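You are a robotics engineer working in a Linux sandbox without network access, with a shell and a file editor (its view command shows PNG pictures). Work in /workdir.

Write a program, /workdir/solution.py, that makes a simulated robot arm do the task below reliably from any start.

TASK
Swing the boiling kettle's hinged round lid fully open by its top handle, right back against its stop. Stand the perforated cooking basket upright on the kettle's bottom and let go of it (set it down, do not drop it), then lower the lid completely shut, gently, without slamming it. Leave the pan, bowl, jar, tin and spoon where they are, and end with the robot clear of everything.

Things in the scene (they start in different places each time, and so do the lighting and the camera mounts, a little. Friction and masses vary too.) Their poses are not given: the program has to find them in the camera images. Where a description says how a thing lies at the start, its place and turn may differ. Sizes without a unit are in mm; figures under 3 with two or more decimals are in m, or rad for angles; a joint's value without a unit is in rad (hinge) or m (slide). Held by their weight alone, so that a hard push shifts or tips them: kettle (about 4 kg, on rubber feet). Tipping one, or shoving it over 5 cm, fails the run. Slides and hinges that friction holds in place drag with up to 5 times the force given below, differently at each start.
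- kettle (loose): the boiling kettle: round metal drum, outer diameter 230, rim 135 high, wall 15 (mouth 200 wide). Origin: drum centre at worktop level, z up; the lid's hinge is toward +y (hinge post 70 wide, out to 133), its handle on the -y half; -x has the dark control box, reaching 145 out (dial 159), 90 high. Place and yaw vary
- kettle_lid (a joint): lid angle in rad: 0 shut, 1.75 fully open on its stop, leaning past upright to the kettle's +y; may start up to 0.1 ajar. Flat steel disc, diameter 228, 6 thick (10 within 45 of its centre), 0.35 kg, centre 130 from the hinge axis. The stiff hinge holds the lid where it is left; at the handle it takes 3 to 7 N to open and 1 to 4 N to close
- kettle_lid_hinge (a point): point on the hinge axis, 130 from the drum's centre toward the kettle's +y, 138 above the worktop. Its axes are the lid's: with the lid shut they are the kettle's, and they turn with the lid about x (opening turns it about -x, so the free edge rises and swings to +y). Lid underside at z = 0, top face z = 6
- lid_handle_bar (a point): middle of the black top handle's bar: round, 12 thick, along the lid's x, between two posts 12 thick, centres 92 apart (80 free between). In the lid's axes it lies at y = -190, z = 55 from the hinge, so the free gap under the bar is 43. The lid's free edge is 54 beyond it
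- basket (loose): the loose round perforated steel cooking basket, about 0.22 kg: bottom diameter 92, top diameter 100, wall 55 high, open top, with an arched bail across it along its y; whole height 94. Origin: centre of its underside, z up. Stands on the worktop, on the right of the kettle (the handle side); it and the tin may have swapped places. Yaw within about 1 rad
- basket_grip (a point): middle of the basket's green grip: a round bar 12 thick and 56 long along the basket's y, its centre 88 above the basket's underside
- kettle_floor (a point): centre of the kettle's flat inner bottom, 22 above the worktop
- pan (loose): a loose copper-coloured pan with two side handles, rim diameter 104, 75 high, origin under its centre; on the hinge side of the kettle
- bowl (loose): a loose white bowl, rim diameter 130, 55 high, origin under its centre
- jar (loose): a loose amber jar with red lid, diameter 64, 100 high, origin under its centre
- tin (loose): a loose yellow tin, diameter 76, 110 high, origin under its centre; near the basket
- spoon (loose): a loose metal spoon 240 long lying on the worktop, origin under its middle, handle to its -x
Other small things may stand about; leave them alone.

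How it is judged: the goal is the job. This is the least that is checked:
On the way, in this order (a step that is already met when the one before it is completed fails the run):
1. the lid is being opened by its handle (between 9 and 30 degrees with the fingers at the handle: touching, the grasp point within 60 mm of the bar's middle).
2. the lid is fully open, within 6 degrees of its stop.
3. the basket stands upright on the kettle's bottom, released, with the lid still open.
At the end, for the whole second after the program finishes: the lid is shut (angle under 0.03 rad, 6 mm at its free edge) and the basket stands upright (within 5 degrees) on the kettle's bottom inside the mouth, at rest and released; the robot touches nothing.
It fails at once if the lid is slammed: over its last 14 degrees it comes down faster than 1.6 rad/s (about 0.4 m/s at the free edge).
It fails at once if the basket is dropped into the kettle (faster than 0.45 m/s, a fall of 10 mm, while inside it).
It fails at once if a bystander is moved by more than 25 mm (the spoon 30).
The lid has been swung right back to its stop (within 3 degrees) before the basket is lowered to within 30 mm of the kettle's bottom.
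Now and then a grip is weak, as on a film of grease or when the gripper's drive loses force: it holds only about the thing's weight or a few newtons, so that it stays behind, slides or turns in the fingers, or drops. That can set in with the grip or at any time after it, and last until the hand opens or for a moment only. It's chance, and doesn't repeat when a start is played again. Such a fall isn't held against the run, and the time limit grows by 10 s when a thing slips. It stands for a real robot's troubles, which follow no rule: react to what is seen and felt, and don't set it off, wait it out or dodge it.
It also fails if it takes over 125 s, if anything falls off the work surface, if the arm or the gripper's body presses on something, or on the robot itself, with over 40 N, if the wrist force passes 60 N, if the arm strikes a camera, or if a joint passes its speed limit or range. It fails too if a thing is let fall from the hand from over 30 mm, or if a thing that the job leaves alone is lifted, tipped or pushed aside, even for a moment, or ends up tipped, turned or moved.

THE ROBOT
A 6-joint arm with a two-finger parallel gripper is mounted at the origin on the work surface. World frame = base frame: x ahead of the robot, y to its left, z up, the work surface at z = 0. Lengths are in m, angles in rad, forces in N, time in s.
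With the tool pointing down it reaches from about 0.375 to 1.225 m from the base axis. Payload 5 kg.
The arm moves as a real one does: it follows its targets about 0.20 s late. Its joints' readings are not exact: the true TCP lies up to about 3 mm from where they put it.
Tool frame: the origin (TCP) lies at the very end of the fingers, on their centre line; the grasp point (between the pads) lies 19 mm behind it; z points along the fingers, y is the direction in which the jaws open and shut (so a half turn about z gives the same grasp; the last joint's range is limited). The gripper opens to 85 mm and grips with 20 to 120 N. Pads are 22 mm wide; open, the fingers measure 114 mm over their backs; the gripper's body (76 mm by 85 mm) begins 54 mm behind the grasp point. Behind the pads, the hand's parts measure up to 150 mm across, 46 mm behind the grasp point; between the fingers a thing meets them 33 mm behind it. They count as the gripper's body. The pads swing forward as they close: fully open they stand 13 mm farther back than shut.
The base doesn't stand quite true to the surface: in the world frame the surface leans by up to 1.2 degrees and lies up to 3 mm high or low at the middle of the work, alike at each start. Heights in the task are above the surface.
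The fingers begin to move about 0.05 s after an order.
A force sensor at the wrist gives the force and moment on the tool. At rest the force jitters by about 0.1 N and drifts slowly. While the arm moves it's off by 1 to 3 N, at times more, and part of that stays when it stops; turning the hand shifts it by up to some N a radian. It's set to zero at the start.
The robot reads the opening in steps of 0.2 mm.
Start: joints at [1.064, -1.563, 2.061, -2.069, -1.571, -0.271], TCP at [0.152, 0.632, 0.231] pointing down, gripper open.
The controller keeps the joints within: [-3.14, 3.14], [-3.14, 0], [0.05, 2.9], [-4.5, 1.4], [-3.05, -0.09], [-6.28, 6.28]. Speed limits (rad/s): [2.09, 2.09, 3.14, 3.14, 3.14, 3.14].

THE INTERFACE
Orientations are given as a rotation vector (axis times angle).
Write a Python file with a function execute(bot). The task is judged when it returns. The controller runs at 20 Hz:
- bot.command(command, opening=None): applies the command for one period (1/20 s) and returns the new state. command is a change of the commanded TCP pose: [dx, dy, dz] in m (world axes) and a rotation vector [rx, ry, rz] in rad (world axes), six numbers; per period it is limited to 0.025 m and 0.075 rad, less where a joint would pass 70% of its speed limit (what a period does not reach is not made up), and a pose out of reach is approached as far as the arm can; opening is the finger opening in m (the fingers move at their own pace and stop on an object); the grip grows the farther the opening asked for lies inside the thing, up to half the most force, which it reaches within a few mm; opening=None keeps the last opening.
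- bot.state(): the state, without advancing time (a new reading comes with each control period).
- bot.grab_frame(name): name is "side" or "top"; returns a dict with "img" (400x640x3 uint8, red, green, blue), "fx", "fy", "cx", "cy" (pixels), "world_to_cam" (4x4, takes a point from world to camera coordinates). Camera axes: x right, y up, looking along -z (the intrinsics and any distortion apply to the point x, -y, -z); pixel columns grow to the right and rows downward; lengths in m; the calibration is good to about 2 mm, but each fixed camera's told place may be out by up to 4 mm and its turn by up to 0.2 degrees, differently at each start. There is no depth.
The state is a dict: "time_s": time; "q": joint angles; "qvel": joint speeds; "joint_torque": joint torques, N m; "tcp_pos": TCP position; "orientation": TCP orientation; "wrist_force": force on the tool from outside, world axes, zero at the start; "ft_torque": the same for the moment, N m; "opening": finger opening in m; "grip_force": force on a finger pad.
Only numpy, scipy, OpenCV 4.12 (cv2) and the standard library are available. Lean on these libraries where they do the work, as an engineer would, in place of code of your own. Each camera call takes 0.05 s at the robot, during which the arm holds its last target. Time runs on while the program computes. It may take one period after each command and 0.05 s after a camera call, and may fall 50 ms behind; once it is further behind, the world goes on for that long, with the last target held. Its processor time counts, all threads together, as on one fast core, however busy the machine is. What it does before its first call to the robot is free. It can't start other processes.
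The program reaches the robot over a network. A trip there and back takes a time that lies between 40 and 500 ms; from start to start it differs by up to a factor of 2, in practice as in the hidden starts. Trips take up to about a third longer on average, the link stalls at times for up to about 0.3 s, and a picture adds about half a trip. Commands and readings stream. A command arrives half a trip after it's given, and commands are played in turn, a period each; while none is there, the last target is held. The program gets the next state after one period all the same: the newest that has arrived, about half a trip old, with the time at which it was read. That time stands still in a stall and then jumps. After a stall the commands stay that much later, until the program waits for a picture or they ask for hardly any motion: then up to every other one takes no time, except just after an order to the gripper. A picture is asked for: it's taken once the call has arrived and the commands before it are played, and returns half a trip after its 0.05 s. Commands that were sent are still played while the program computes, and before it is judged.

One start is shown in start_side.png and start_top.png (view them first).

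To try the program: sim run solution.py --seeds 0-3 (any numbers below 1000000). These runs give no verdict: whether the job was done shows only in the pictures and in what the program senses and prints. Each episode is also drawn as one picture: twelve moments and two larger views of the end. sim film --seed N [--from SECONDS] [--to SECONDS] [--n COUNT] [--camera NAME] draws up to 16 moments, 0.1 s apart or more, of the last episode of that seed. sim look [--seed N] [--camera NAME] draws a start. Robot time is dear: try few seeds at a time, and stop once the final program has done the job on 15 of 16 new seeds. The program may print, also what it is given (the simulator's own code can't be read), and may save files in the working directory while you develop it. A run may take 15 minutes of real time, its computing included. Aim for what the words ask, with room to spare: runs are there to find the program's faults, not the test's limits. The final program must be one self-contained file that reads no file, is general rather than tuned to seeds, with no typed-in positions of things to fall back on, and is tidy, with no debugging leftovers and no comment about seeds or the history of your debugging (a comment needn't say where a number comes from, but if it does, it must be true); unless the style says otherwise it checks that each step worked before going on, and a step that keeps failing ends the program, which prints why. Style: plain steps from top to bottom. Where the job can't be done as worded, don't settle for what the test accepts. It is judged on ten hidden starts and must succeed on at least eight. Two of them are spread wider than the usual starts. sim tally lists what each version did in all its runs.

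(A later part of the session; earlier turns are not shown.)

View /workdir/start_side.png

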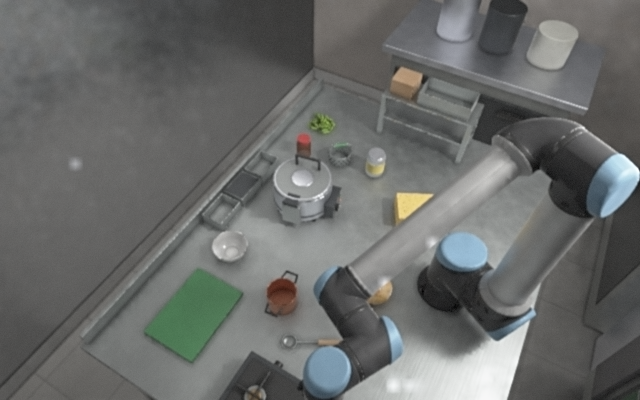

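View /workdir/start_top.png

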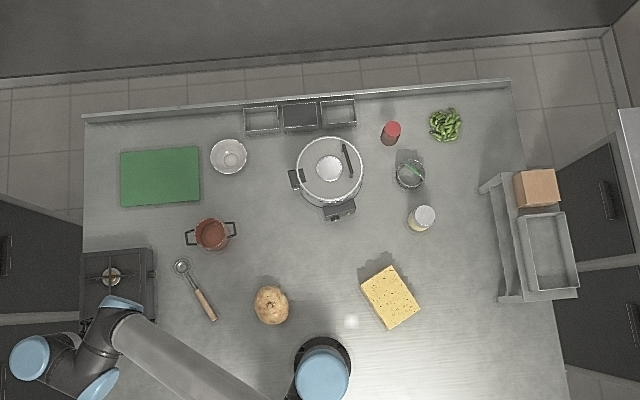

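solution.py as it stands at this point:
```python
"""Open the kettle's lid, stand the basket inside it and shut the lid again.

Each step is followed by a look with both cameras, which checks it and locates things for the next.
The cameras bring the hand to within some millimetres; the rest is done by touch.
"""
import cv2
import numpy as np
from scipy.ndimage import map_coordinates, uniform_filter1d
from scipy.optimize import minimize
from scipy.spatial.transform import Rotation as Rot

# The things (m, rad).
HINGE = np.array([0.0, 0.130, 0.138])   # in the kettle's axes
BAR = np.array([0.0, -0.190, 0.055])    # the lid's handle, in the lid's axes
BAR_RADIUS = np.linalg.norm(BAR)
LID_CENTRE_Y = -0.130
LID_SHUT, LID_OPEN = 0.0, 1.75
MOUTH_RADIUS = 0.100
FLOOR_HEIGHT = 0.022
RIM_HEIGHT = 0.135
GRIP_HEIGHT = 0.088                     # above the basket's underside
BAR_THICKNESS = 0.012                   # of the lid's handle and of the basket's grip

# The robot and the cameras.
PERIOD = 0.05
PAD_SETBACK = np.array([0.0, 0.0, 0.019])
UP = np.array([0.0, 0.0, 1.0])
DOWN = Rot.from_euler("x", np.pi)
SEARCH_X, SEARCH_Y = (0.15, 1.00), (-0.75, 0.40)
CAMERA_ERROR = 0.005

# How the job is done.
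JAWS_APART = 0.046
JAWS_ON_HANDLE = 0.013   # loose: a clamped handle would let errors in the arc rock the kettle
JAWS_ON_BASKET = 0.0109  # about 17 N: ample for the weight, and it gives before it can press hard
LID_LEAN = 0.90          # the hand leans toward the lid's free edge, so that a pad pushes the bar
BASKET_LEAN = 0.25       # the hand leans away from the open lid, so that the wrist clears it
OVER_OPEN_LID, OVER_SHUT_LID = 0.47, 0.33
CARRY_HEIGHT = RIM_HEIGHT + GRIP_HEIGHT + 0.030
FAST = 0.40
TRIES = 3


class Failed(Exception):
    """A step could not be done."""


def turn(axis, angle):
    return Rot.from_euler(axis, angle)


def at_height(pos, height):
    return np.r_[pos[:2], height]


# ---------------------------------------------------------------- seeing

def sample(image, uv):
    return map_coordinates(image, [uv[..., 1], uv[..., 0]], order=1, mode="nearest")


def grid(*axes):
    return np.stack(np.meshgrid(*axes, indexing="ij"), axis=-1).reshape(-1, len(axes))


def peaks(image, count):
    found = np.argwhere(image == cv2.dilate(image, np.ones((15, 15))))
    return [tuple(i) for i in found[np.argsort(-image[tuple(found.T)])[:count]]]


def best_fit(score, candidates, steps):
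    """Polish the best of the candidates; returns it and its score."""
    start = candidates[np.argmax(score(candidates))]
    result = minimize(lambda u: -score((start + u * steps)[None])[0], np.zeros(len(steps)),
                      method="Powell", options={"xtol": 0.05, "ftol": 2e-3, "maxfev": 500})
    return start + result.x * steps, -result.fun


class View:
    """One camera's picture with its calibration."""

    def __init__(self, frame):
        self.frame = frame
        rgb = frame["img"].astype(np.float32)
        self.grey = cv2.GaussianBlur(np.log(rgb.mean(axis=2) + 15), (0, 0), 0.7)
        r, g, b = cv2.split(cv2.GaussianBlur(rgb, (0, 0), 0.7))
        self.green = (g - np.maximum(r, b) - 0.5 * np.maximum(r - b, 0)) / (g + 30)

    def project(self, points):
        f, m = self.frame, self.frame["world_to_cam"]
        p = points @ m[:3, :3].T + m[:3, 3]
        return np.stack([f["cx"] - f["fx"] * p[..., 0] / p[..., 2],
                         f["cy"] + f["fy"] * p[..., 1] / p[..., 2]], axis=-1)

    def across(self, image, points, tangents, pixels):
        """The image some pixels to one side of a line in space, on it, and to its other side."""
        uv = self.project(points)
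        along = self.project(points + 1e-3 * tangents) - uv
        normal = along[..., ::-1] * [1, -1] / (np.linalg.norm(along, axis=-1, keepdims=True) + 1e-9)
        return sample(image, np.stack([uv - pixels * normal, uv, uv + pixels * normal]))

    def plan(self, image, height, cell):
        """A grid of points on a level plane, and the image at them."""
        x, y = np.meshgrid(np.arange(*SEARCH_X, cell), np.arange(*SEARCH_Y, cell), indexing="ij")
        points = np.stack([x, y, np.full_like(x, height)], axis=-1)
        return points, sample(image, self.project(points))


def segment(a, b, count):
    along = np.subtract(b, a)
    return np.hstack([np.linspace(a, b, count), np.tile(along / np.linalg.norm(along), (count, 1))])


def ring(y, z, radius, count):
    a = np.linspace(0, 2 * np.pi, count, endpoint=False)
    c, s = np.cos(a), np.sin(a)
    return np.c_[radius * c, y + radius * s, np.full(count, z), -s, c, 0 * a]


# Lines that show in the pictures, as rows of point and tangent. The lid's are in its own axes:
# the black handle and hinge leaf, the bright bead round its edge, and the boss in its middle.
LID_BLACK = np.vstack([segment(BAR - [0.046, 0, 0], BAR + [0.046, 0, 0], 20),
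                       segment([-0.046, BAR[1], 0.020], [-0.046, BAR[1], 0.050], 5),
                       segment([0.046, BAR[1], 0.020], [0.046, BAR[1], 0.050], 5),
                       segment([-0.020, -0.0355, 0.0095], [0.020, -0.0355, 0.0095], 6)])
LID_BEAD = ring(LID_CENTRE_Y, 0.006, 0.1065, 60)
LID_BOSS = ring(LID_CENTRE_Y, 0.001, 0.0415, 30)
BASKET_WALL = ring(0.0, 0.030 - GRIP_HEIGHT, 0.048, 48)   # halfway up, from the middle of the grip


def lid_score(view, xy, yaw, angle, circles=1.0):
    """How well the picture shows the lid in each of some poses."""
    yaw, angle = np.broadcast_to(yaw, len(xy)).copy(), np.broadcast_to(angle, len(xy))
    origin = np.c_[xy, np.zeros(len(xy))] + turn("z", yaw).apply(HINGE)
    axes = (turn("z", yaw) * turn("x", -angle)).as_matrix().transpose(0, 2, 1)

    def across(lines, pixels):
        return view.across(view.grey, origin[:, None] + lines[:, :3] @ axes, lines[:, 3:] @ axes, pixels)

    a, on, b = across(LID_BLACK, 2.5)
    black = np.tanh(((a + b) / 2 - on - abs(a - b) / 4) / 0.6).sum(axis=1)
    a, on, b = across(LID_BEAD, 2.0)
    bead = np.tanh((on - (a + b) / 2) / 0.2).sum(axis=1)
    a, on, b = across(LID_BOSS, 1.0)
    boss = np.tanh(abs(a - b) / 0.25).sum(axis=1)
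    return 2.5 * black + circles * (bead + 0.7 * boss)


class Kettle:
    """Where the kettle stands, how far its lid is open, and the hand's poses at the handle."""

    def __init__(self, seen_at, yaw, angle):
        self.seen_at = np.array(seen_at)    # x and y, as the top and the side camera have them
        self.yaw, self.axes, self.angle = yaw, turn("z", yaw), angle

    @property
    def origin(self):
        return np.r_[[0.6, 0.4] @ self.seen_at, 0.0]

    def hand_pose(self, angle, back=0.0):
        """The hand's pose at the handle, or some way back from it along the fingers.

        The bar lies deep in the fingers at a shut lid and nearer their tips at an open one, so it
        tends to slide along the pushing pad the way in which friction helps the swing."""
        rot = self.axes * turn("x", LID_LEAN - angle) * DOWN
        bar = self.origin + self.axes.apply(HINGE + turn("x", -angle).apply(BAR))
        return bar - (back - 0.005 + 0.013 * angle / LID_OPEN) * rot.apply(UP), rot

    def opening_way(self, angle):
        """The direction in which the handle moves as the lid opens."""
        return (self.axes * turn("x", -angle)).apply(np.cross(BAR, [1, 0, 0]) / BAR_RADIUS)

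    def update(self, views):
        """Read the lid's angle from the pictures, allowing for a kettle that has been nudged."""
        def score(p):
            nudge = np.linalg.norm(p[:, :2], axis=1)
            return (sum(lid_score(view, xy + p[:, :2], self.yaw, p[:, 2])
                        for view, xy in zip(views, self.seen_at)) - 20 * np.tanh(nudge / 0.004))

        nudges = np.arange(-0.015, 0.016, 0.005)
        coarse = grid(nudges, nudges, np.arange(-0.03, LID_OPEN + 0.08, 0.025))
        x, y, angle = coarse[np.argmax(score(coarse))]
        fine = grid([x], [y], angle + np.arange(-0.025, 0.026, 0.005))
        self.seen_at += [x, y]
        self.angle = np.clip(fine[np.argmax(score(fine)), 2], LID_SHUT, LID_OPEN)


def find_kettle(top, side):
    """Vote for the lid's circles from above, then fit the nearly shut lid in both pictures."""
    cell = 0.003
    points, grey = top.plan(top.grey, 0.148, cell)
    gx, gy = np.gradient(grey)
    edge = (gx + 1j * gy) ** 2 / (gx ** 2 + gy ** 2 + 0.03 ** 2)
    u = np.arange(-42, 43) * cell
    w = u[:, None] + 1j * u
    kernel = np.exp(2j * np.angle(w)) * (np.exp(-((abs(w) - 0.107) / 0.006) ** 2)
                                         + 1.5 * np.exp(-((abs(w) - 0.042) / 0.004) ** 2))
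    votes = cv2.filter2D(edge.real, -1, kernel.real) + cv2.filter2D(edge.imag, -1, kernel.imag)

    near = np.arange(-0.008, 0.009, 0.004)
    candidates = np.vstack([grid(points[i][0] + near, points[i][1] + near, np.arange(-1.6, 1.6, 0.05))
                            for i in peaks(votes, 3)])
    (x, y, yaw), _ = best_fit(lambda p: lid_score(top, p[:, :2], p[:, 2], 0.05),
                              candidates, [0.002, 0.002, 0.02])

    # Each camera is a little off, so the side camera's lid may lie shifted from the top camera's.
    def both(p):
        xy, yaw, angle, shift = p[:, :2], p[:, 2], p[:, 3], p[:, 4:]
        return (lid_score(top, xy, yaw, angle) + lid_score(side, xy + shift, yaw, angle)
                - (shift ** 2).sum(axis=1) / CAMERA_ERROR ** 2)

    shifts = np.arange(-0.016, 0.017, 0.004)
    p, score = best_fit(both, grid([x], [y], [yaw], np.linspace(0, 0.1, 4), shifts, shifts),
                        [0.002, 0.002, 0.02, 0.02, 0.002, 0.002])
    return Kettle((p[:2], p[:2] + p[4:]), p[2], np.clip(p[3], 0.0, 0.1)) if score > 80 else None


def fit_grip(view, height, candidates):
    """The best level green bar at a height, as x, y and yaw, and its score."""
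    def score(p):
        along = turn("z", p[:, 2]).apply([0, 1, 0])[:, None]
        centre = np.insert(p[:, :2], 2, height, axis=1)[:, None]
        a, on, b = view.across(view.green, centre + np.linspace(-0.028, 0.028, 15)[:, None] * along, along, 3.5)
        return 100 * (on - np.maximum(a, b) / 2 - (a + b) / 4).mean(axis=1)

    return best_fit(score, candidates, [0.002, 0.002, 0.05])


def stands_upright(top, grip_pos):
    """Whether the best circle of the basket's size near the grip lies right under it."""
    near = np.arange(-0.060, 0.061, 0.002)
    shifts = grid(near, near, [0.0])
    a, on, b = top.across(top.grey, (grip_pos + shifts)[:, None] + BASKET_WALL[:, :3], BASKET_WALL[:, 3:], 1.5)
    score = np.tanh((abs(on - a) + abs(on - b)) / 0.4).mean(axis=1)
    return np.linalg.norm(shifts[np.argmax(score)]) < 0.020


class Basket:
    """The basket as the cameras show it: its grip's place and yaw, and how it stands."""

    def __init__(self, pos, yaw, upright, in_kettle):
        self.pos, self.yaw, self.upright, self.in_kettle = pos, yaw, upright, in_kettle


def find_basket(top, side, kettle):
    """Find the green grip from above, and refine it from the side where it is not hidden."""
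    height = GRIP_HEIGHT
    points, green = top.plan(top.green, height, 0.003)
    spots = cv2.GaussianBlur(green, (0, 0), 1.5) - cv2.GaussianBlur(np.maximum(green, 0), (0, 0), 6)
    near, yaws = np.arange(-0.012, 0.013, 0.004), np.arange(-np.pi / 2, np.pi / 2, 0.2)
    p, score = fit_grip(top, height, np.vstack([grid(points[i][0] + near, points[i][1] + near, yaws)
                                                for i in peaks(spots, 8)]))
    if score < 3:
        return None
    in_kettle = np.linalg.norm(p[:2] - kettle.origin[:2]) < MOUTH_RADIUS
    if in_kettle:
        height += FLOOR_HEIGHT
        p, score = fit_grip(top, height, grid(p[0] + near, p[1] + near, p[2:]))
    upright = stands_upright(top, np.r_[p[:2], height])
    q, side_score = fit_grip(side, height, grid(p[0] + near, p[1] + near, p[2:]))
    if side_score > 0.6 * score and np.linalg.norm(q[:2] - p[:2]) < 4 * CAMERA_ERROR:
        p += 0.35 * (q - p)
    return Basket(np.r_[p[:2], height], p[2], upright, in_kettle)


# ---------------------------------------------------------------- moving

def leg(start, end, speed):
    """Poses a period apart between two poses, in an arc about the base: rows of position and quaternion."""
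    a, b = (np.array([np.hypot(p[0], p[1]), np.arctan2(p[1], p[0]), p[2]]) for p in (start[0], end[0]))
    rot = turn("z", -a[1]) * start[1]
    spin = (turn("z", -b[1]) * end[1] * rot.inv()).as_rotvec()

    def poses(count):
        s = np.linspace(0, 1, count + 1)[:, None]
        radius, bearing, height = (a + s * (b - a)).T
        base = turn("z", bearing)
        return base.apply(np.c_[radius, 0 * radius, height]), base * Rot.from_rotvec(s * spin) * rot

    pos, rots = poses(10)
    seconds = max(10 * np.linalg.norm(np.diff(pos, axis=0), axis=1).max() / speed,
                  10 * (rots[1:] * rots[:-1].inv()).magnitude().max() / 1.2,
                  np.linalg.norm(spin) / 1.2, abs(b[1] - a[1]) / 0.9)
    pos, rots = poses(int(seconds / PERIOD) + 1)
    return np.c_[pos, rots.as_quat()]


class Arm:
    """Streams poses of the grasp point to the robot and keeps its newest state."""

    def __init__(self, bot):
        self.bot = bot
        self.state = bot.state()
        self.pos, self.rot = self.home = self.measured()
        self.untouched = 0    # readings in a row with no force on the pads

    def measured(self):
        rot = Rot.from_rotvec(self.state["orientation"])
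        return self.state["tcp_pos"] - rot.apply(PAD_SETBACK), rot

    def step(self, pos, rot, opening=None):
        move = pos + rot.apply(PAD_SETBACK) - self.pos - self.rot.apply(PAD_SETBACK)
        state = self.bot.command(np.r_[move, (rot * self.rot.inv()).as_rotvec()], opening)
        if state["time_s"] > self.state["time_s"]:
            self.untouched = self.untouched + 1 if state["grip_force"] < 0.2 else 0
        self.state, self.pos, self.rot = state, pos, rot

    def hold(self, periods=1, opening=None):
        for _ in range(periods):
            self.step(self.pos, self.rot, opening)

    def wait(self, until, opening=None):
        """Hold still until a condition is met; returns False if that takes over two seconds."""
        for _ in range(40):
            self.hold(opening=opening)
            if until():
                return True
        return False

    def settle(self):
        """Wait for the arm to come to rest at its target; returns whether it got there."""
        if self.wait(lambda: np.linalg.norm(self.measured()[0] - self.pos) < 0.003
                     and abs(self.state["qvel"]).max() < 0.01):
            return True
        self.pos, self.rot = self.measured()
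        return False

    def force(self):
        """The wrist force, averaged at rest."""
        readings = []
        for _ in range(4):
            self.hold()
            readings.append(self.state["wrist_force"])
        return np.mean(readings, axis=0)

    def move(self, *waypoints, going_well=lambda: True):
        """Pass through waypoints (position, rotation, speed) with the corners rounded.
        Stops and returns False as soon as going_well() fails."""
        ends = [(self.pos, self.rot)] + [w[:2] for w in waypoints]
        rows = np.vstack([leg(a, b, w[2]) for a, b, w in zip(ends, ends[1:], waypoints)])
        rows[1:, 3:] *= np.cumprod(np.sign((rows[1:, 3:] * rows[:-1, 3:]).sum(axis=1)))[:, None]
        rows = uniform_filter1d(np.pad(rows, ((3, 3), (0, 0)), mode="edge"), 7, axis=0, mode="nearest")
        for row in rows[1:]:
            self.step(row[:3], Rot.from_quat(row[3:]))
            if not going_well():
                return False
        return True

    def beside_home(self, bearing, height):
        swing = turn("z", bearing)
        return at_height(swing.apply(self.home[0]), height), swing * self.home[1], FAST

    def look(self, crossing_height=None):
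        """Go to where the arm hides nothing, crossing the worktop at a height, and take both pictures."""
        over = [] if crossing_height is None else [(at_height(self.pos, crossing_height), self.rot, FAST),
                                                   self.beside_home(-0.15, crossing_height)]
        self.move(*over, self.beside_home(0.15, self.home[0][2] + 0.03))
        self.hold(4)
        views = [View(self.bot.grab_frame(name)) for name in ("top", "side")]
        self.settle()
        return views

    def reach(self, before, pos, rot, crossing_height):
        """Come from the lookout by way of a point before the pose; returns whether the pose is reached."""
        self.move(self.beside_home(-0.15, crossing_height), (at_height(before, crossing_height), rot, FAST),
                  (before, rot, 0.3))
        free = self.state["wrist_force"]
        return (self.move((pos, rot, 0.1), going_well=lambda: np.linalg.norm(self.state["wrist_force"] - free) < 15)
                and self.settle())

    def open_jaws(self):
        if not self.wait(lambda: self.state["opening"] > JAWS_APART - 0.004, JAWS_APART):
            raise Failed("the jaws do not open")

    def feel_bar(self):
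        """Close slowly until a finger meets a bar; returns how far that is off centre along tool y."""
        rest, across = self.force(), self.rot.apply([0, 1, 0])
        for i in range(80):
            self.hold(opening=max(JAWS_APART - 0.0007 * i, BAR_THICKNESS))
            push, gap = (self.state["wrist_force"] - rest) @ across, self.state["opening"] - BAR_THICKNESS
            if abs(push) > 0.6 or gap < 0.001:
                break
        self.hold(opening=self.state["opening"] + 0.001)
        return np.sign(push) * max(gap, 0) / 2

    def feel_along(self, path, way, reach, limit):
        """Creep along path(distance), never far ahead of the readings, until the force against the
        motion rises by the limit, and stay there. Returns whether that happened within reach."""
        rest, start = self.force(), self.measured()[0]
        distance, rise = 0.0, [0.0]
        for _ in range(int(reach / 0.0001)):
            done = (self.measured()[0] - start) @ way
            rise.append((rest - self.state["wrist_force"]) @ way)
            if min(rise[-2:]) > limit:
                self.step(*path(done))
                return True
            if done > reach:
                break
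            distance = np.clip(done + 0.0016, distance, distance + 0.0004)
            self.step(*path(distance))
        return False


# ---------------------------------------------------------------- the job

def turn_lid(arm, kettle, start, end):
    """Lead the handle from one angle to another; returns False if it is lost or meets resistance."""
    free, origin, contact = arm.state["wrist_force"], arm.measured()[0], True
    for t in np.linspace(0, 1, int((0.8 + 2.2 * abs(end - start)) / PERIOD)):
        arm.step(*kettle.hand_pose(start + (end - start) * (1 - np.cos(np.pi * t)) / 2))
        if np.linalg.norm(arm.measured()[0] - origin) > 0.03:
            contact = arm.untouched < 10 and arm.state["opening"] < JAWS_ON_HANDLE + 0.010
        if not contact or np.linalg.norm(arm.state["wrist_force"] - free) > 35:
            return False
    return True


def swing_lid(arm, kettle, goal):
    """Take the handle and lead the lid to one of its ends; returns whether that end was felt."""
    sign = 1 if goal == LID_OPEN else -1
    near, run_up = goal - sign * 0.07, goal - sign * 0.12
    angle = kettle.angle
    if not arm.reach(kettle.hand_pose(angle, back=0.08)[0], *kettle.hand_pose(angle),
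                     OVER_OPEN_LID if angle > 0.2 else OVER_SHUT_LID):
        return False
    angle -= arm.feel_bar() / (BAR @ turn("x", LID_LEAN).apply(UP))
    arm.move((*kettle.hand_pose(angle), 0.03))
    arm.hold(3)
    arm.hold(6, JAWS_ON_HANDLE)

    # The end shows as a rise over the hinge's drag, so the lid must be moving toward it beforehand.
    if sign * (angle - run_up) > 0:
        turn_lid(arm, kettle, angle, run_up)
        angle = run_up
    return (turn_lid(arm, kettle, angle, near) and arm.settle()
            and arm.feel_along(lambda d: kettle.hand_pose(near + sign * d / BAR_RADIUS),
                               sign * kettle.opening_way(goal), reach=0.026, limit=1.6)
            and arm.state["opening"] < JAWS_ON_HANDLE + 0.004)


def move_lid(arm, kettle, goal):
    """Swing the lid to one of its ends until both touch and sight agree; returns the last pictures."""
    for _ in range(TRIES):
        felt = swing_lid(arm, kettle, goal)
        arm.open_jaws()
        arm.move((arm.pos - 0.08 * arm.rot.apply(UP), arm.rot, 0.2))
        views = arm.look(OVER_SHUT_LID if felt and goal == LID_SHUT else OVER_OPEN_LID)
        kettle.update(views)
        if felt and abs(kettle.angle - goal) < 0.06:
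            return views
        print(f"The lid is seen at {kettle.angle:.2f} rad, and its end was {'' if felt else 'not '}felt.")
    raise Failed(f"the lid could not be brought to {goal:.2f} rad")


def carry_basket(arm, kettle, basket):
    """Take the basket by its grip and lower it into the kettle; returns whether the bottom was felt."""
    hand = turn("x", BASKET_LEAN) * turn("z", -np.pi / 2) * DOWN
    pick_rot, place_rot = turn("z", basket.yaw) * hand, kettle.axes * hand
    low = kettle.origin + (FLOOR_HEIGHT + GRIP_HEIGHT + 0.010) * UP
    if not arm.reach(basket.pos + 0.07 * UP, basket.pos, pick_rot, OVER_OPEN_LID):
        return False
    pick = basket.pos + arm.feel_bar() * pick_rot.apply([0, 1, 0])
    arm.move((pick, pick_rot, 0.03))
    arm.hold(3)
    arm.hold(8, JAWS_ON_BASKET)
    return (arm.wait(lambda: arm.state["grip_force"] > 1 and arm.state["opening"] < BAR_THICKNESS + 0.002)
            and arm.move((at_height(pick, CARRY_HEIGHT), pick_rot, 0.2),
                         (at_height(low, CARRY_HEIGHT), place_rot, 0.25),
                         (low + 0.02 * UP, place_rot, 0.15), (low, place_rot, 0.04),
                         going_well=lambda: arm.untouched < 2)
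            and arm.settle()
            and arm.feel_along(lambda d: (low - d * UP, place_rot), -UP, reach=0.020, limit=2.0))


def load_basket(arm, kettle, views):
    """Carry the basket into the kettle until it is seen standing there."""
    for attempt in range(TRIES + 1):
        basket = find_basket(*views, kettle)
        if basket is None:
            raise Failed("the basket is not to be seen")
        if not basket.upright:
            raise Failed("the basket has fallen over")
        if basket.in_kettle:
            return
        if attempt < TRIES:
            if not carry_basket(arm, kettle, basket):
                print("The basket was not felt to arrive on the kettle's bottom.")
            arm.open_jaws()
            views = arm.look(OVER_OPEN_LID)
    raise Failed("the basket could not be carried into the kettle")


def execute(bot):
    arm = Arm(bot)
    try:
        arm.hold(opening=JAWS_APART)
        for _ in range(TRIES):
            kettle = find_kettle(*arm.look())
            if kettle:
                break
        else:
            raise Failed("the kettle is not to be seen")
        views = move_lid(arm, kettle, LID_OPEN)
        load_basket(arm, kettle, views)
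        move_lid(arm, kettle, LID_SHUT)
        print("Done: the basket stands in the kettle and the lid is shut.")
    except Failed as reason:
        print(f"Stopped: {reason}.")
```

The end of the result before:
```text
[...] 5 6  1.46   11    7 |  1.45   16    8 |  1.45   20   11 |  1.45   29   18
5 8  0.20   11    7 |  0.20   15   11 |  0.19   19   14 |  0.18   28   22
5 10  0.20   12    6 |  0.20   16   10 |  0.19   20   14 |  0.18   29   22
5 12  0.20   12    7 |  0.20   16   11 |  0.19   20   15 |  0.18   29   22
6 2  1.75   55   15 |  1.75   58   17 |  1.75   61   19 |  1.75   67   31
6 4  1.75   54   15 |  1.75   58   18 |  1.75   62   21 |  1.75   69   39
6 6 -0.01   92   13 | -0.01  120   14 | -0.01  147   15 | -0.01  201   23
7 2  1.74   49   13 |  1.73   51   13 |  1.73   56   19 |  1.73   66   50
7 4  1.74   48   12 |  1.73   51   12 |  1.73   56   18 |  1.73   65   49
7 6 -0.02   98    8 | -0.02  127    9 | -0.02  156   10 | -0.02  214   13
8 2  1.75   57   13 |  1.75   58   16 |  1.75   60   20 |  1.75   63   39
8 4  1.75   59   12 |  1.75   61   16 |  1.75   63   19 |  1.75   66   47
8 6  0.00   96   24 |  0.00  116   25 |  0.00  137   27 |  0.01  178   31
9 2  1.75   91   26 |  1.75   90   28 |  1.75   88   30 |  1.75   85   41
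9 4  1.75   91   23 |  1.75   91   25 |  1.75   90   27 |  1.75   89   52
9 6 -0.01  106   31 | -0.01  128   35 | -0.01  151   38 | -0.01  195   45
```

```bash
cd /workdir; python3 - <<'E'
s=open('solution.py').read()
def rep(a,b):
    global s
    assert s.count(a)==1,a
    s=s.replace(a,b)
rep('lid_score(view, xy + p[:, :2], self.yaw, p[:, 2])','lid_score(view, xy + p[:, :2], self.yaw, p[:, 2], circles=0.25)')
rep('- 20 * np.tanh','- 12 * np.tanh')
rep('''allowing for a kettle that has been nudged."""''','''allowing for a kettle that has been nudged.
        The circles count for little here, as the open kettle's rim looks like a shut lid's."""''')
open('solution.py','w').write(s)
E
cat solution.py wrap.txt > dbg.py; sim run dbg.py --seeds 20-27 | grep -v drawn
```

```text
seed 20: ran (77.67 s, 0.64 s of it while the program computed)
  peaks (forces smoothed over 0.04 s; joint_speed as a share of its limit): {'wrist_N': 20.27, 'joint_speed': 0.34}
  printed:
    find_kettle 1.6 ([[0.603, -0.173], [0.608, -0.171]], 0.02, 0.064)
    feel_bar 10.6 0.2
    feel_along 21.4 (True, 19.5, 3.0)
    update 26.8 ([0.608, -0.168], 1.7)
    find_basket 26.8 ([0.532, -0.361, 0.088], -1.39, True, False)
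    feel_bar 37.5 0.2
    feel_along 46.0 (True, 8.2, 16.9)
    find_basket 51.9 ([0.611, -0.175, 0.11], -0.03, True, True)
    feel_bar 58.8 -7.7
    feel_along 69.8 (True, 14.0, 3.4)
    update 76.1 ([0.603, -0.173], 0.045)
    Done: the basket stands in the kettle and the lid is shut.
    log 11
seed 21: ran (81.35 s, 0.57 s of it while the program computed)
  peaks (forces smoothed over 0.04 s; joint_speed as a share of its limit): {'wrist_N': 24.94, 'joint_speed': 0.36}
  printed:
    find_kettle 1.7 ([[0.532, -0.175], [0.523, -0.179]], -0.38, 0.035)
    feel_bar 10.5 -4.5
    feel_along 21.0 (True, 13.5, 2.6)
    update 26.8 ([0.532, -0.175], 1.75)
    find_basket 26.8 ([0.384, -0.443, 0.088], -1.54, True, False)
    feel_bar 37.4 -1.1
    feel_along 46.7 (True, 9.0, 17.3)
    find_basket 53.2 ([0.532, -0.172, 0.11], -0.4, True, True)
    feel_bar 61.0 2.8
    feel_along 73.2 (True, 14.6, 3.4)
    update 79.7 ([0.532, -0.175], 0.0)
    Done: the basket stands in the kettle and the lid is shut.
    log 13
seed 22: ran (76.68 s, 0.62 s of it while the program computed)
  peaks (forces smoothed over 0.04 s; joint_speed as a share of its limit): {'wrist_N': 25.4, 'joint_speed': 0.37}
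  printed:
    find_kettle 1.8 ([[0.506, -0.008], [0.505, -0.008]], 0.13, 0.029)
    feel_bar 9.8 -7.0
    feel_along 20.9 (True, 14.3, 3.0)
    update 26.2 ([0.506, -0.008], 1.745)
    find_basket 26.2 ([0.53, -0.338, 0.088], 1.41, True, False)
    feel_bar 36.0 -2.8
    feel_along 44.7 (True, 6.2, 16.9)
    find_basket 51.0 ([0.509, -0.014, 0.11], 0.17, True, True)
    feel_bar 58.5 1.4
    feel_along 68.8 (True, 10.0, 2.8)
    update 75.0 ([0.506, -0.008], 0.0)
    Done: the basket stands in the kettle and the lid is shut.
    log 10
seed 23: ran (82.2 s, 0.57 s of it while the program computed)
  peaks (forces smoothed over 0.04 s; joint_speed as a share of its limit): {'wrist_N': 26.7, 'joint_speed': 0.38}
  printed:
    find_kettle 1.9 ([[0.56, -0.02], [0.557, -0.017]], -0.34, 0.056)
    feel_bar 10.1 -5.6
    feel_along 21.9 (True, 16.6, 2.8)
    update 27.7 ([0.565, -0.02], 1.73)
    find_basket 27.7 ([0.369, -0.382, 0.088], -1.27, True, False)
    feel_bar 37.9 4.6
    feel_along 48.3 (True, 8.6, 17.3)
    find_basket 55.0 ([0.568, -0.019, 0.11], -0.34, True, True)
    feel_bar 62.8 -2.0
    feel_along 74.1 (True, 11.4, 3.7)
    update 80.5 ([0.56, -0.02], 0.01)
    Done: the basket stands in the kettle and the lid is shut.
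    log 12
seed 24: ran (76.47 s, 0.58 s of it while the program computed)
  peaks (forces smoothed over 0.04 s; joint_speed as a share of its limit): {'wrist_N': 20.24, 'joint_speed': 0.34}
  printed:
    find_kettle 1.5 ([[0.607, -0.147], [0.614, -0.159]], 0.01, 0.065)
    feel_bar 10.2 0.6
    feel_along 20.1 (True, 15.8, 2.8)
    update 25.3 ([0.612, -0.147], 1.74)
    find_basket 25.3 ([0.51, -0.423, 0.088], 1.26, True, False)
    feel_bar 35.5 0.3
    feel_along 44.1 (True, 8.4, 17.2)
    find_basket 50.1 ([0.612, -0.149, 0.11], 0.0, True, True)
    feel_bar 58.1 -0.3
    feel_along 68.6 (True, 13.7, 3.9)
    update 74.9 ([0.607, -0.147], 0.01)
    Done: the basket stands in the kettle and the lid is shut.
    log 14
seed 25: ran (80.11 s, 0.62 s of it while the program computed)
  peaks (forces smoothed over 0.04 s; joint_speed as a share of its limit): {'wrist_N': 24.78, 'joint_speed': 0.36}
  printed:
    find_kettle 1.7 ([[0.576, -0.091], [0.579, -0.089]], -0.11, 0.013)
    feel_bar 10.6 0.7
    feel_along 21.3 (True, 14.8, 2.7)
    update 26.7 ([0.581, -0.086], 1.695)
    find_basket 26.7 ([0.51, -0.349, 0.088], -0.34, True, False)
    feel_bar 36.5 -2.7
    feel_along 45.7 (True, 8.3, 17.3)
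    find_basket 51.9 ([0.581, -0.081, 0.11], -0.17, True, True)
    feel_bar 59.3 -4.4
    feel_along 72.2 (True, 16.5, 4.5)
    update 78.5 ([0.576, -0.091], 0.045)
    Done: the basket stands in the kettle and the lid is shut.
    log 15
seed 26: ran (78.18 s, 0.57 s of it while the program computed)
  peaks (forces smoothed over 0.04 s; joint_speed as a share of its limit): {'wrist_N': 29.32, 'joint_speed': 0.37}
  printed:
    find_kettle 1.9 ([[0.442, -0.022], [0.451, -0.023]], 0.2, 0.072)
    feel_bar 10.0 -4.9
    feel_along 20.5 (True, 12.0, 2.7)
    update 25.8 ([0.447, -0.022], 1.75)
    find_basket 25.8 ([0.586, -0.403, 0.088], 0.71, True, False)
    feel_bar 36.4 -1.5
    feel_along 45.2 (True, 4.9, 17.2)
    find_basket 51.6 ([0.448, -0.025, 0.11], 0.18, True, True)
    feel_bar 59.0 3.5
    feel_along 70.0 (True, 10.3, 3.6)
    update 76.6 ([0.442, -0.022], 0.0)
    Done: the basket stands in the kettle and the lid is shut.
    log 16
seed 27: ran (76.41 s, 0.56 s of it while the program computed)
  peaks (forces smoothed over 0.04 s; joint_speed as a share of its limit): {'wrist_N': 20.98, 'joint_speed': 0.35}
  printed:
    find_kettle 1.6 ([[0.589, -0.209], [0.583, -0.203]], -0.17, 0.078)
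    feel_bar 9.9 -5.0
    feel_along 20.4 (True, 18.1, 2.9)
    update 25.8 ([0.589, -0.209], 1.745)
    find_basket 25.8 ([0.499, -0.394, 0.088], 1.32, True, False)
    feel_bar 35.4 -3.2
    feel_along 44.4 (True, 8.5, 16.9)
    find_basket 50.5 ([0.588, -0.213, 0.11], -0.15, True, True)
    feel_bar 58.3 -1.7
    feel_along 68.5 (True, 12.2, 3.6)
    update 74.8 ([0.589, -0.209], 0.0)
    Done: the basket stands in the kettle and the lid is shut.
    log 17
8 run
```

```bash
cd /workdir; cat > t6.py <<'E'
from solution import *
import pickle,glob,sys
np.set_printoptions(precision=3,suppress=True,linewidth=200)
A=np.arange(-.05,1.83,.005);T=[]
for k in map(int,sys.argv[1:]):
    _,F=pickle.load(open(f'logs/l{k}.pkl','rb'));V=[View(f[2]) for f in F]
    kt=find_kettle(*V[:2]);k2=find_kettle(*V[-2:]);print(k,'moved',((k2.seen_at-kt.seen_at)*1e3).round(1).ravel(),round(k2.yaw-kt.yaw,3),'ang',round(kt.angle,3),round(k2.angle,3))
    for j in (2,len(V)-2):
        o=[]
        for c in(.25,1):
          for vs in([0,1],[0],[1]):
            s=sum(lid_score(V[j+i],np.tile(kt.seen_at[i],(len(A),1)),kt.yaw,A,c) for i in vs)
            o.append('%5.2f %4.0f'%(A[s.argmax()],s.max()))
        print('  ',j,' | '.join(o))
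        if k in(11,15):
          for v,xy in zip(V[j:j+2],kt.seen_at):
            a=1.75 if j==2 else 0
            Q=np.r_[xy,0]+kt.axes.apply(HINGE+turn('x',-a).apply(np.vstack([LID_BLACK,LID_BEAD,LID_BOSS])[:,:3]))
            im=cv2.resize(v.frame['img'][...,::-1],None,fx=5,fy=5,interpolation=cv2.INTER_CUBIC);uv=(v.project(Q)+.5)*5-.5
            for q in uv: cv2.circle(im,tuple(q.round().astype(int)),1,(0,0,255),-1)
            T.append(cv2.getRectSubPix(im,(450,450),tuple(map(float,uv.mean(0)))))
if T: cv2.imwrite('pics/z.png',np.vstack([np.hstack(T[:4]),np.hstack(T[4:])]))
E
python3 t6.py 10 11 12 13 14 15 16 17
```

View /workdir/pics/z.png

```text
10 moved [-0.   0.2 -0.3  0.2] 0.004 ang 0.029 0.0
   2  1.74   97 |  1.74   60 |  1.74   37 |  1.74   95 |  1.74   48 |  1.74   47
   6 -0.03  124 | -0.03   82 | -0.03   41 | -0.03  179 | -0.03  121 | -0.03   59
11 moved [ 1.1  0.5  1.  -1.7] 0.009 ang 0.064 0.0
   2  1.74   59 |  1.75   31 |  1.73   30 |  1.73   66 | -0.05   45 |  1.73   37
   6  0.01  123 |  0.02   73 |  0.01   50 |  0.01  183 |  0.00  113 |  0.01   70
12 moved [ 0.5 -0.   0.8 -0.6] -0.009 ang 0.056 0.0
   2  1.74   66 |  1.74   39 |  1.75   28 | -0.05   89 | -0.05   53 | -0.05   36
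   6 -0.02  161 | -0.01   96 | -0.02   65 | -0.02  238 | -0.01  144 | -0.02   94
13 moved [-0.9 -0.2  0.1 -0. ] -0.012 ang 0.035 0.0
   2  1.75   65 |  1.75   50 |  1.76   16 |  1.75   56 |  1.51   34 |  1.75   24
   6 -0.05   89 | -0.05   60 | -0.05   29 | -0.04  149 | -0.05   97 | -0.02   53
14 moved [ 1.  -0.3  0.8 -0.5] -0.027 ang 0.065 0.0
   2  1.74   68 |  1.73   42 |  1.74   26 |  1.74   75 |  1.74   37 |  1.74   39
   6 -0.01  111 | -0.01   64 | -0.01   47 | -0.01  178 | -0.02  104 | -0.00   75
15 moved [0.4 0.  0.2 0.1] -0.001 ang 0.013 0.012
   2  1.74   47 |  1.74   37 |  1.73   13 | -0.05   61 | -0.05   48 | -0.05   13
   6  0.01  135 |  0.01   78 |  0.01   57 |  0.01  190 |  0.01  116 |  0.01   74
16 moved [ 0.7  0.5 -0.4 -0.2] -0.012 ang 0.072 0.0
   2  1.74   45 |  1.22   26 |  1.74   24 |  1.73   63 | -0.03   30 |  1.74   43
   6 -0.01  124 |  0.00   65 | -0.02   61 | -0.01  200 | -0.00  112 | -0.02   88
17 moved [ 0.3  0.3  0.2 -0.1] 0.006 ang 0.078 0.0
   2  1.74   96 |  1.75   64 |  1.74   32 |  1.74   95 |  1.76   61 |  1.74   39
   6 -0.02  128 | -0.01   80 | -0.03   49 | -0.03  172 | -0.02  109 | -0.04   63
```

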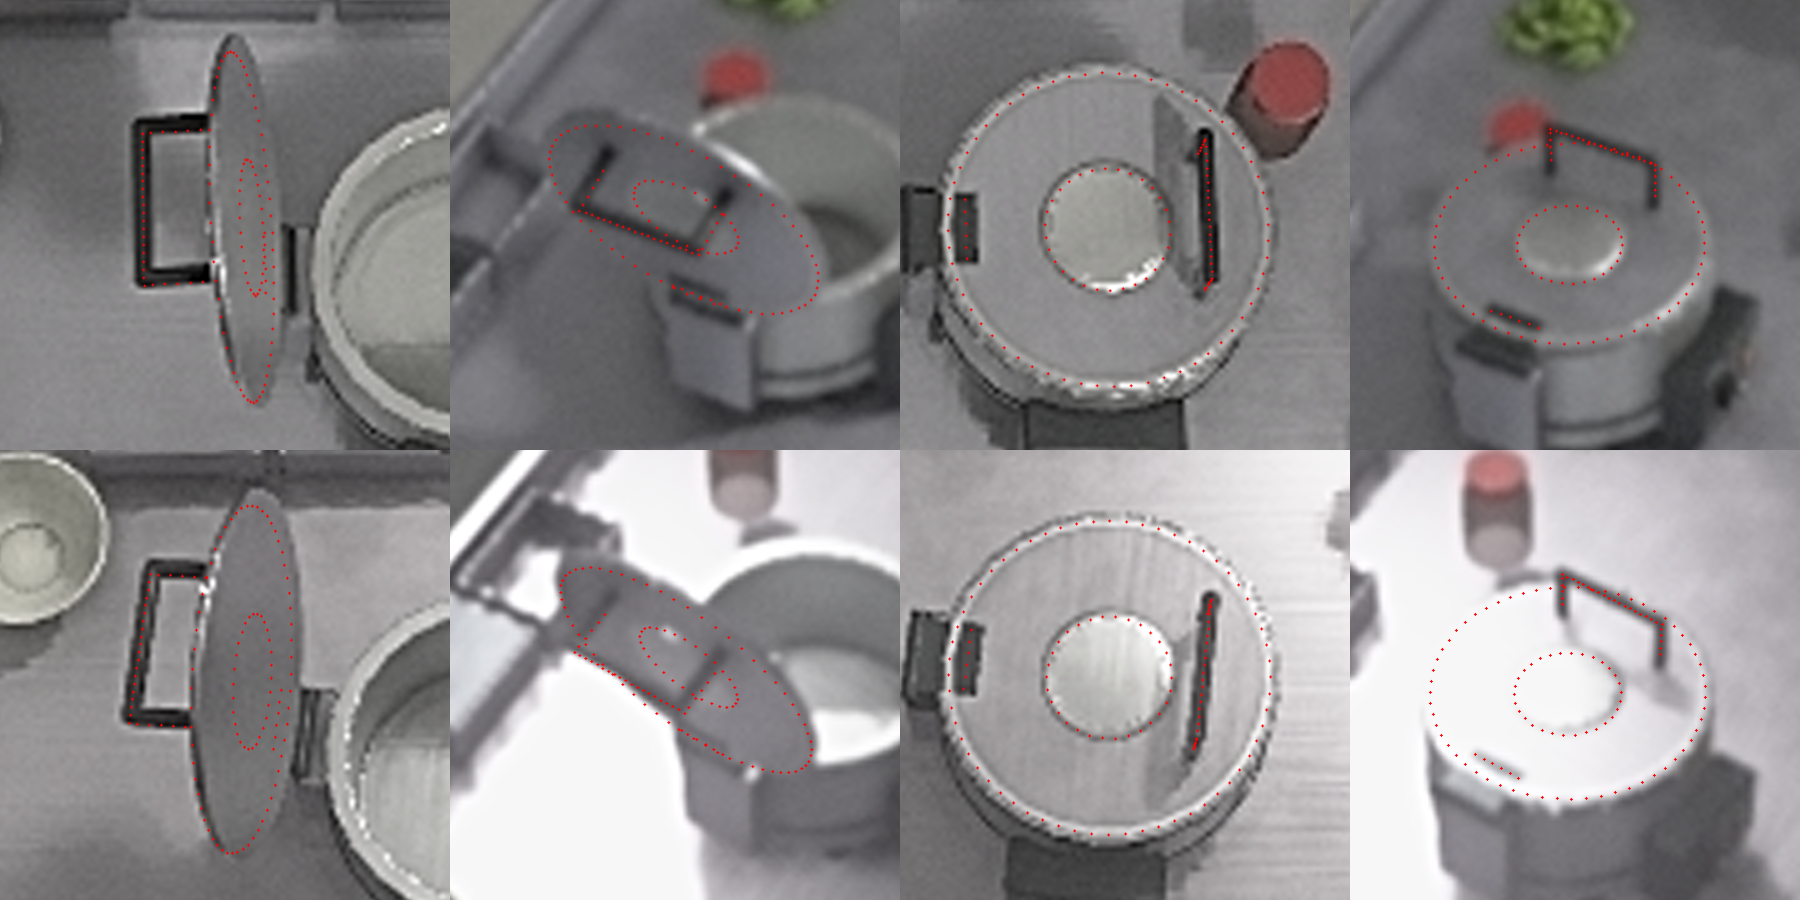

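```bash
cd /workdir; python3 - <<'E'
s=open('solution.py').read()
a=s.index('            nudge = np.linalg.norm');b=s.index('        nudges = np.arange')
s=s[:a]+'''            trust = np.where(np.linalg.norm(p[:, :2], axis=1) < 0.001, 1.0, 0.55)
            return trust * sum(lid_score(view, xy + p[:, :2], self.yaw, p[:, 2], circles=0.25)
                               for view, xy in zip(views, self.seen_at))

'''+s[b:]
open('solution.py','w').write(s)
E
cat > t7.py <<'E'
from solution import *
import pickle
for k in range(2,18):
    _,F=pickle.load(open(f'logs/l{k}.pkl','rb'));V=[View(f[2]) for f in F]
    kt=find_kettle(*V[:2]);o=kt.origin;r=[]
    for j in range(2,len(V),2):
        kt.update(V[j:j+2]);r.append((((kt.origin-o)[:2]*1e3).round().tolist(),round(float(kt.angle),3)))
    print(k,r)
E
python3 t7.py; sim tally
cat > inj.txt <<'E'

_cb=carry_basket
def carry_basket(arm,kettle,basket):
    b=_B[0]
    if not hasattr(b,'inj'):
        b.inj=0;cmd=b.command
        mode=int(abs(kettle.yaw)*1e4)%4
        def c(u,o=None):
            if b.inj==0 and arm.state['grip_force']>10:
                d=np.linalg.norm(arm.pos[:2]-kettle.origin[:2]);z=arm.pos[2]
                if [z>.19,z>.24 and d<.21,d<.12,d<.01 and z<.19][mode]:
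                    b.inj=1;print('INJECT',mode,arm.state['time_s'],arm.pos.round(3));return cmd(u,.016)
            return cmd(u,o)
        b.command=c
    return _cb(arm,kettle,basket)
E
cat solution.py wrap.txt inj.txt > dbg.py; sim run dbg.py --seeds 28-33 | grep -v feel_bar
```

```text
2 [([0.0, 0.0], 1.735), ([0.0, 0.0], 1.735), ([0.0, 0.0], 0.0)]
3 [([0.0, 0.0], 1.75), ([0.0, 0.0], 1.75), ([0.0, 0.0], 0.0)]
4 [([0.0, 0.0], 1.675), ([0.0, 0.0], 1.735), ([0.0, 0.0], 1.735), ([0.0, 0.0], 0.0)]
5 [([5.0, 15.0], 1.57), ([5.0, 15.0], 1.63), ([5.0, 15.0], 1.63), ([-5.0, 0.0], 0.23), ([5.0, -15.0], 0.0), ([5.0, -15.0], 0.0)]
6 [([0.0, 0.0], 1.745), ([0.0, 0.0], 1.745), ([0.0, 0.0], 0.0)]
7 [([0.0, 0.0], 1.735), ([0.0, 0.0], 1.735), ([0.0, 0.0], 0.0)]
8 [([0.0, 0.0], 1.75), ([0.0, 0.0], 1.75), ([0.0, 0.0], 0.005)]
9 [([0.0, 0.0], 1.75), ([0.0, 0.0], 1.75), ([0.0, 0.0], 0.0)]
10 [([0.0, 0.0], 1.745), ([0.0, 0.0], 1.745), ([0.0, 0.0], 0.0)]
11 [([0.0, 0.0], 1.74), ([0.0, 0.0], 1.74), ([0.0, 0.0], 0.015)]
12 [([0.0, 0.0], 1.745), ([0.0, 0.0], 1.745), ([0.0, 0.0], 0.0)]
13 [([0.0, 0.0], 1.75), ([0.0, 0.0], 1.75), ([0.0, 0.0], 0.0)]
14 [([0.0, 0.0], 1.74), ([0.0, 0.0], 1.74), ([0.0, 0.0], 0.0)]
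15 [([0.0, 0.0], 1.74), ([0.0, 0.0], 1.74), ([0.0, 0.0], 0.01)]
16 [([0.0, 0.0], 1.74), ([0.0, 0.0], 1.74), ([0.0, 0.0], 0.0)]
17 [([0.0, 0.0], 1.745), ([0.0, 0.0], 1.75), ([0.0, 0.0], 0.0)]
version 1, grab.py: 2 runs, on seeds 0-1; peak wrist force 0 N, highest fall 0 mm, largest shift of a thing to be left alone 0 mm
version 2, grab.py: 18 runs, on seeds 2-19; peak wrist force 0 N, highest fall 0 mm, largest shift of a thing to be left alone 0 mm
version 3, dbg.py: 2 runs, on seeds 0-1; peak wrist force 56 N, highest fall 0 mm, largest shift of a thing to be left alone 0 mm
version 4, dbg.py: 4 runs, on seeds 1-4; peak wrist force 54 N, highest fall 0 mm, largest shift of a thing to be left alone 0 mm
version 5, dbg.py: 4 runs, on seeds 3-6; peak wrist force 28 N, highest fall 0 mm, largest shift of a thing to be left alone 0 mm
version 6, dbg.py: 8 runs, on seeds 20-27; peak wrist force 29 N, highest fall 0 mm, largest shift of a thing to be left alone 0 mm
The program as it stands hasn't run.
seed 28: ran (98.11 s, 0.71 s of it while the program computed)
  peaks (forces smoothed over 0.04 s; joint_speed as a share of its limit): {'wrist_N': 28.12, 'joint_speed': 0.45}
  printed:
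    find_kettle 1.8 ([[0.498, 0.075], [0.499, 0.072]], -0.42, 0.003)
    feel_along 20.3 (True, 11.3, 2.6)
    update 25.9 ([0.498, 0.075], 1.745)
    find_basket 25.9 ([0.437, -0.241, 0.088], 1.31, True, False)
    INJECT 2 39.3167 [ 0.5   -0.04   0.253]
    The basket was not felt to arrive on the kettle's bottom.
    find_basket 46.1 ([0.525, -0.098, 0.088], 0.62, True, False)
    feel_along 64.4 (True, 7.6, 17.3)
    find_basket 71.2 ([0.501, 0.077, 0.11], -0.46, True, True)
    feel_along 90.3 (True, 12.0, 3.4)
    update 96.4 ([0.498, 0.075], 0.0)
    Done: the basket stands in the kettle and the lid is shut.
    log 19
seed 29: ran (99.5 s, 0.62 s of it while the program computed)
  peaks (forces smoothed over 0.04 s; joint_speed as a share of its limit): {'wrist_N': 25.52, 'joint_speed': 0.38}
  printed:
    find_kettle 1.8 ([[0.613, 0.02], [0.61, 0.02]], -0.21, 0.0)
    feel_along 21.2 (True, 14.0, 2.7)
    update 26.9 ([0.613, 0.02], 1.735)
    find_basket 26.9 ([0.499, -0.327, 0.088], 0.5, True, False)
    INJECT 2 40.2667 [ 0.6   -0.091  0.253]
    The basket was not felt to arrive on the kettle's bottom.
    find_basket 47.1 ([0.589, -0.15, 0.088], 0.29, True, False)
    feel_along 65.3 (True, 8.4, 17.5)
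    find_basket 71.8 ([0.612, 0.022, 0.11], -0.21, True, True)
    feel_along 91.4 (True, 12.7, 4.8)
    update 97.9 ([0.613, 0.02], 0.0)
    Done: the basket stands in the kettle and the lid is shut.
    log 21
seed 30: ran (99.53 s, 0.64 s of it while the program computed)
  peaks (forces smoothed over 0.04 s; joint_speed as a share of its limit): {'wrist_N': 23.23, 'joint_speed': 0.37}
  printed:
    find_kettle 1.8 ([[0.599, 0.019], [0.606, 0.018]], 0.1, 0.094)
    feel_along 21.3 (True, 15.2, 3.0)
    update 26.6 ([0.604, 0.024], 1.695)
    find_basket 26.6 ([0.364, -0.257, 0.088], 0.97, True, False)
    INJECT 1 39.675 [ 0.505 -0.148  0.253]
    The basket was not felt to arrive on the kettle's bottom.
    find_basket 46.2 ([0.519, -0.22, 0.088], -1.59, True, False)
    feel_along 66.3 (True, 7.5, 17.1)
    find_basket 72.5 ([0.605, 0.022, 0.11], 0.09, True, True)
    feel_along 91.8 (True, 14.3, 4.1)
    update 97.9 ([0.599, 0.019], 0.045)
    Done: the basket stands in the kettle and the lid is shut.
    log 20
seed 31: ran (77.68 s, 0.61 s of it while the program computed)
  peaks (forces smoothed over 0.04 s; joint_speed as a share of its limit): {'wrist_N': 21.38, 'joint_speed': 0.33}
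  printed:
    find_kettle 1.8 ([[0.622, -0.169], [0.613, -0.171]], -0.02, 0.077)
    feel_along 22.7 (True, 17.0, 2.8)
    update 28.5 ([0.622, -0.169], 1.74)
    find_basket 28.5 ([0.484, -0.343, 0.088], -1.45, True, False)
    INJECT 3 42.7917 [ 0.619 -0.17   0.189]
    The basket was not felt to arrive on the kettle's bottom.
    find_basket 49.8 ([0.629, -0.168, 0.11], -0.33, True, True)
    feel_along 69.2 (True, 13.2, 3.7)
    update 76.0 ([0.622, -0.169], 0.005)
    Done: the basket stands in the kettle and the lid is shut.
    log 18
seed 32: ran (97.16 s, 0.62 s of it while the program computed)
  peaks (forces smoothed over 0.04 s; joint_speed as a share of its limit): {'wrist_N': 27.47, 'joint_speed': 0.37}
  printed:
    find_kettle 1.7 ([[0.591, -0.007], [0.594, -0.013]], -0.15, 0.053)
    feel_along 20.2 (True, 11.6, 2.9)
    update 25.5 ([0.591, -0.007], 1.745)
    find_basket 25.5 ([0.437, -0.391, 0.088], -1.0, True, False)
    INJECT 2 38.9917 [ 0.578 -0.12   0.253]
    The basket was not felt to arrive on the kettle's bottom.
    find_basket 45.5 ([0.573, -0.182, 0.088], 0.27, True, False)
    feel_along 63.5 (True, 8.4, 17.4)
    find_basket 69.8 ([0.594, -0.005, 0.11], -0.22, True, True)
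    feel_along 89.4 (True, 14.8, 5.7)
    update 95.5 ([0.591, -0.007], 0.0)
    Done: the basket stands in the kettle and the lid is shut.
    log 23
seed 33: ran (74.54 s, 0.57 s of it while the program computed)
  peaks (forces smoothed over 0.04 s; joint_speed as a share of its limit): {'wrist_N': 25.44, 'joint_speed': 0.38}
  printed:
    find_kettle 1.9 ([[0.593, -0.002], [0.589, -0.002]], -0.22, 0.032)
    feel_along 20.8 (True, 14.3, 2.6)
    update 26.4 ([0.593, -0.002], 1.745)
    find_basket 26.4 ([0.652, -0.284, 0.088], -0.36, True, False)
    INJECT 3 40.4167 [ 0.592 -0.002  0.189]
    The basket was not felt to arrive on the kettle's bottom.
    find_basket 47.4 ([0.603, -0.016, 0.11], -0.18, True, True)
    feel_along 66.6 (True, 12.2, 4.3)
    update 72.9 ([0.593, -0.002], 0.0)
    Done: the basket stands in the kettle and the lid is shut.
    log 22
seed 28 drawn, picture: /workdir/pics/film_44_28.png
seed 29 drawn, picture: /workdir/pics/film_44_29.png
seed 30 drawn, picture: /workdir/pics/film_44_30.png
seed 31 drawn, picture: /workdir/pics/film_44_31.png
seed 32 drawn, picture: /workdir/pics/film_44_32.png
seed 33 drawn, picture: /workdir/pics/film_44_33.png
6 run
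```

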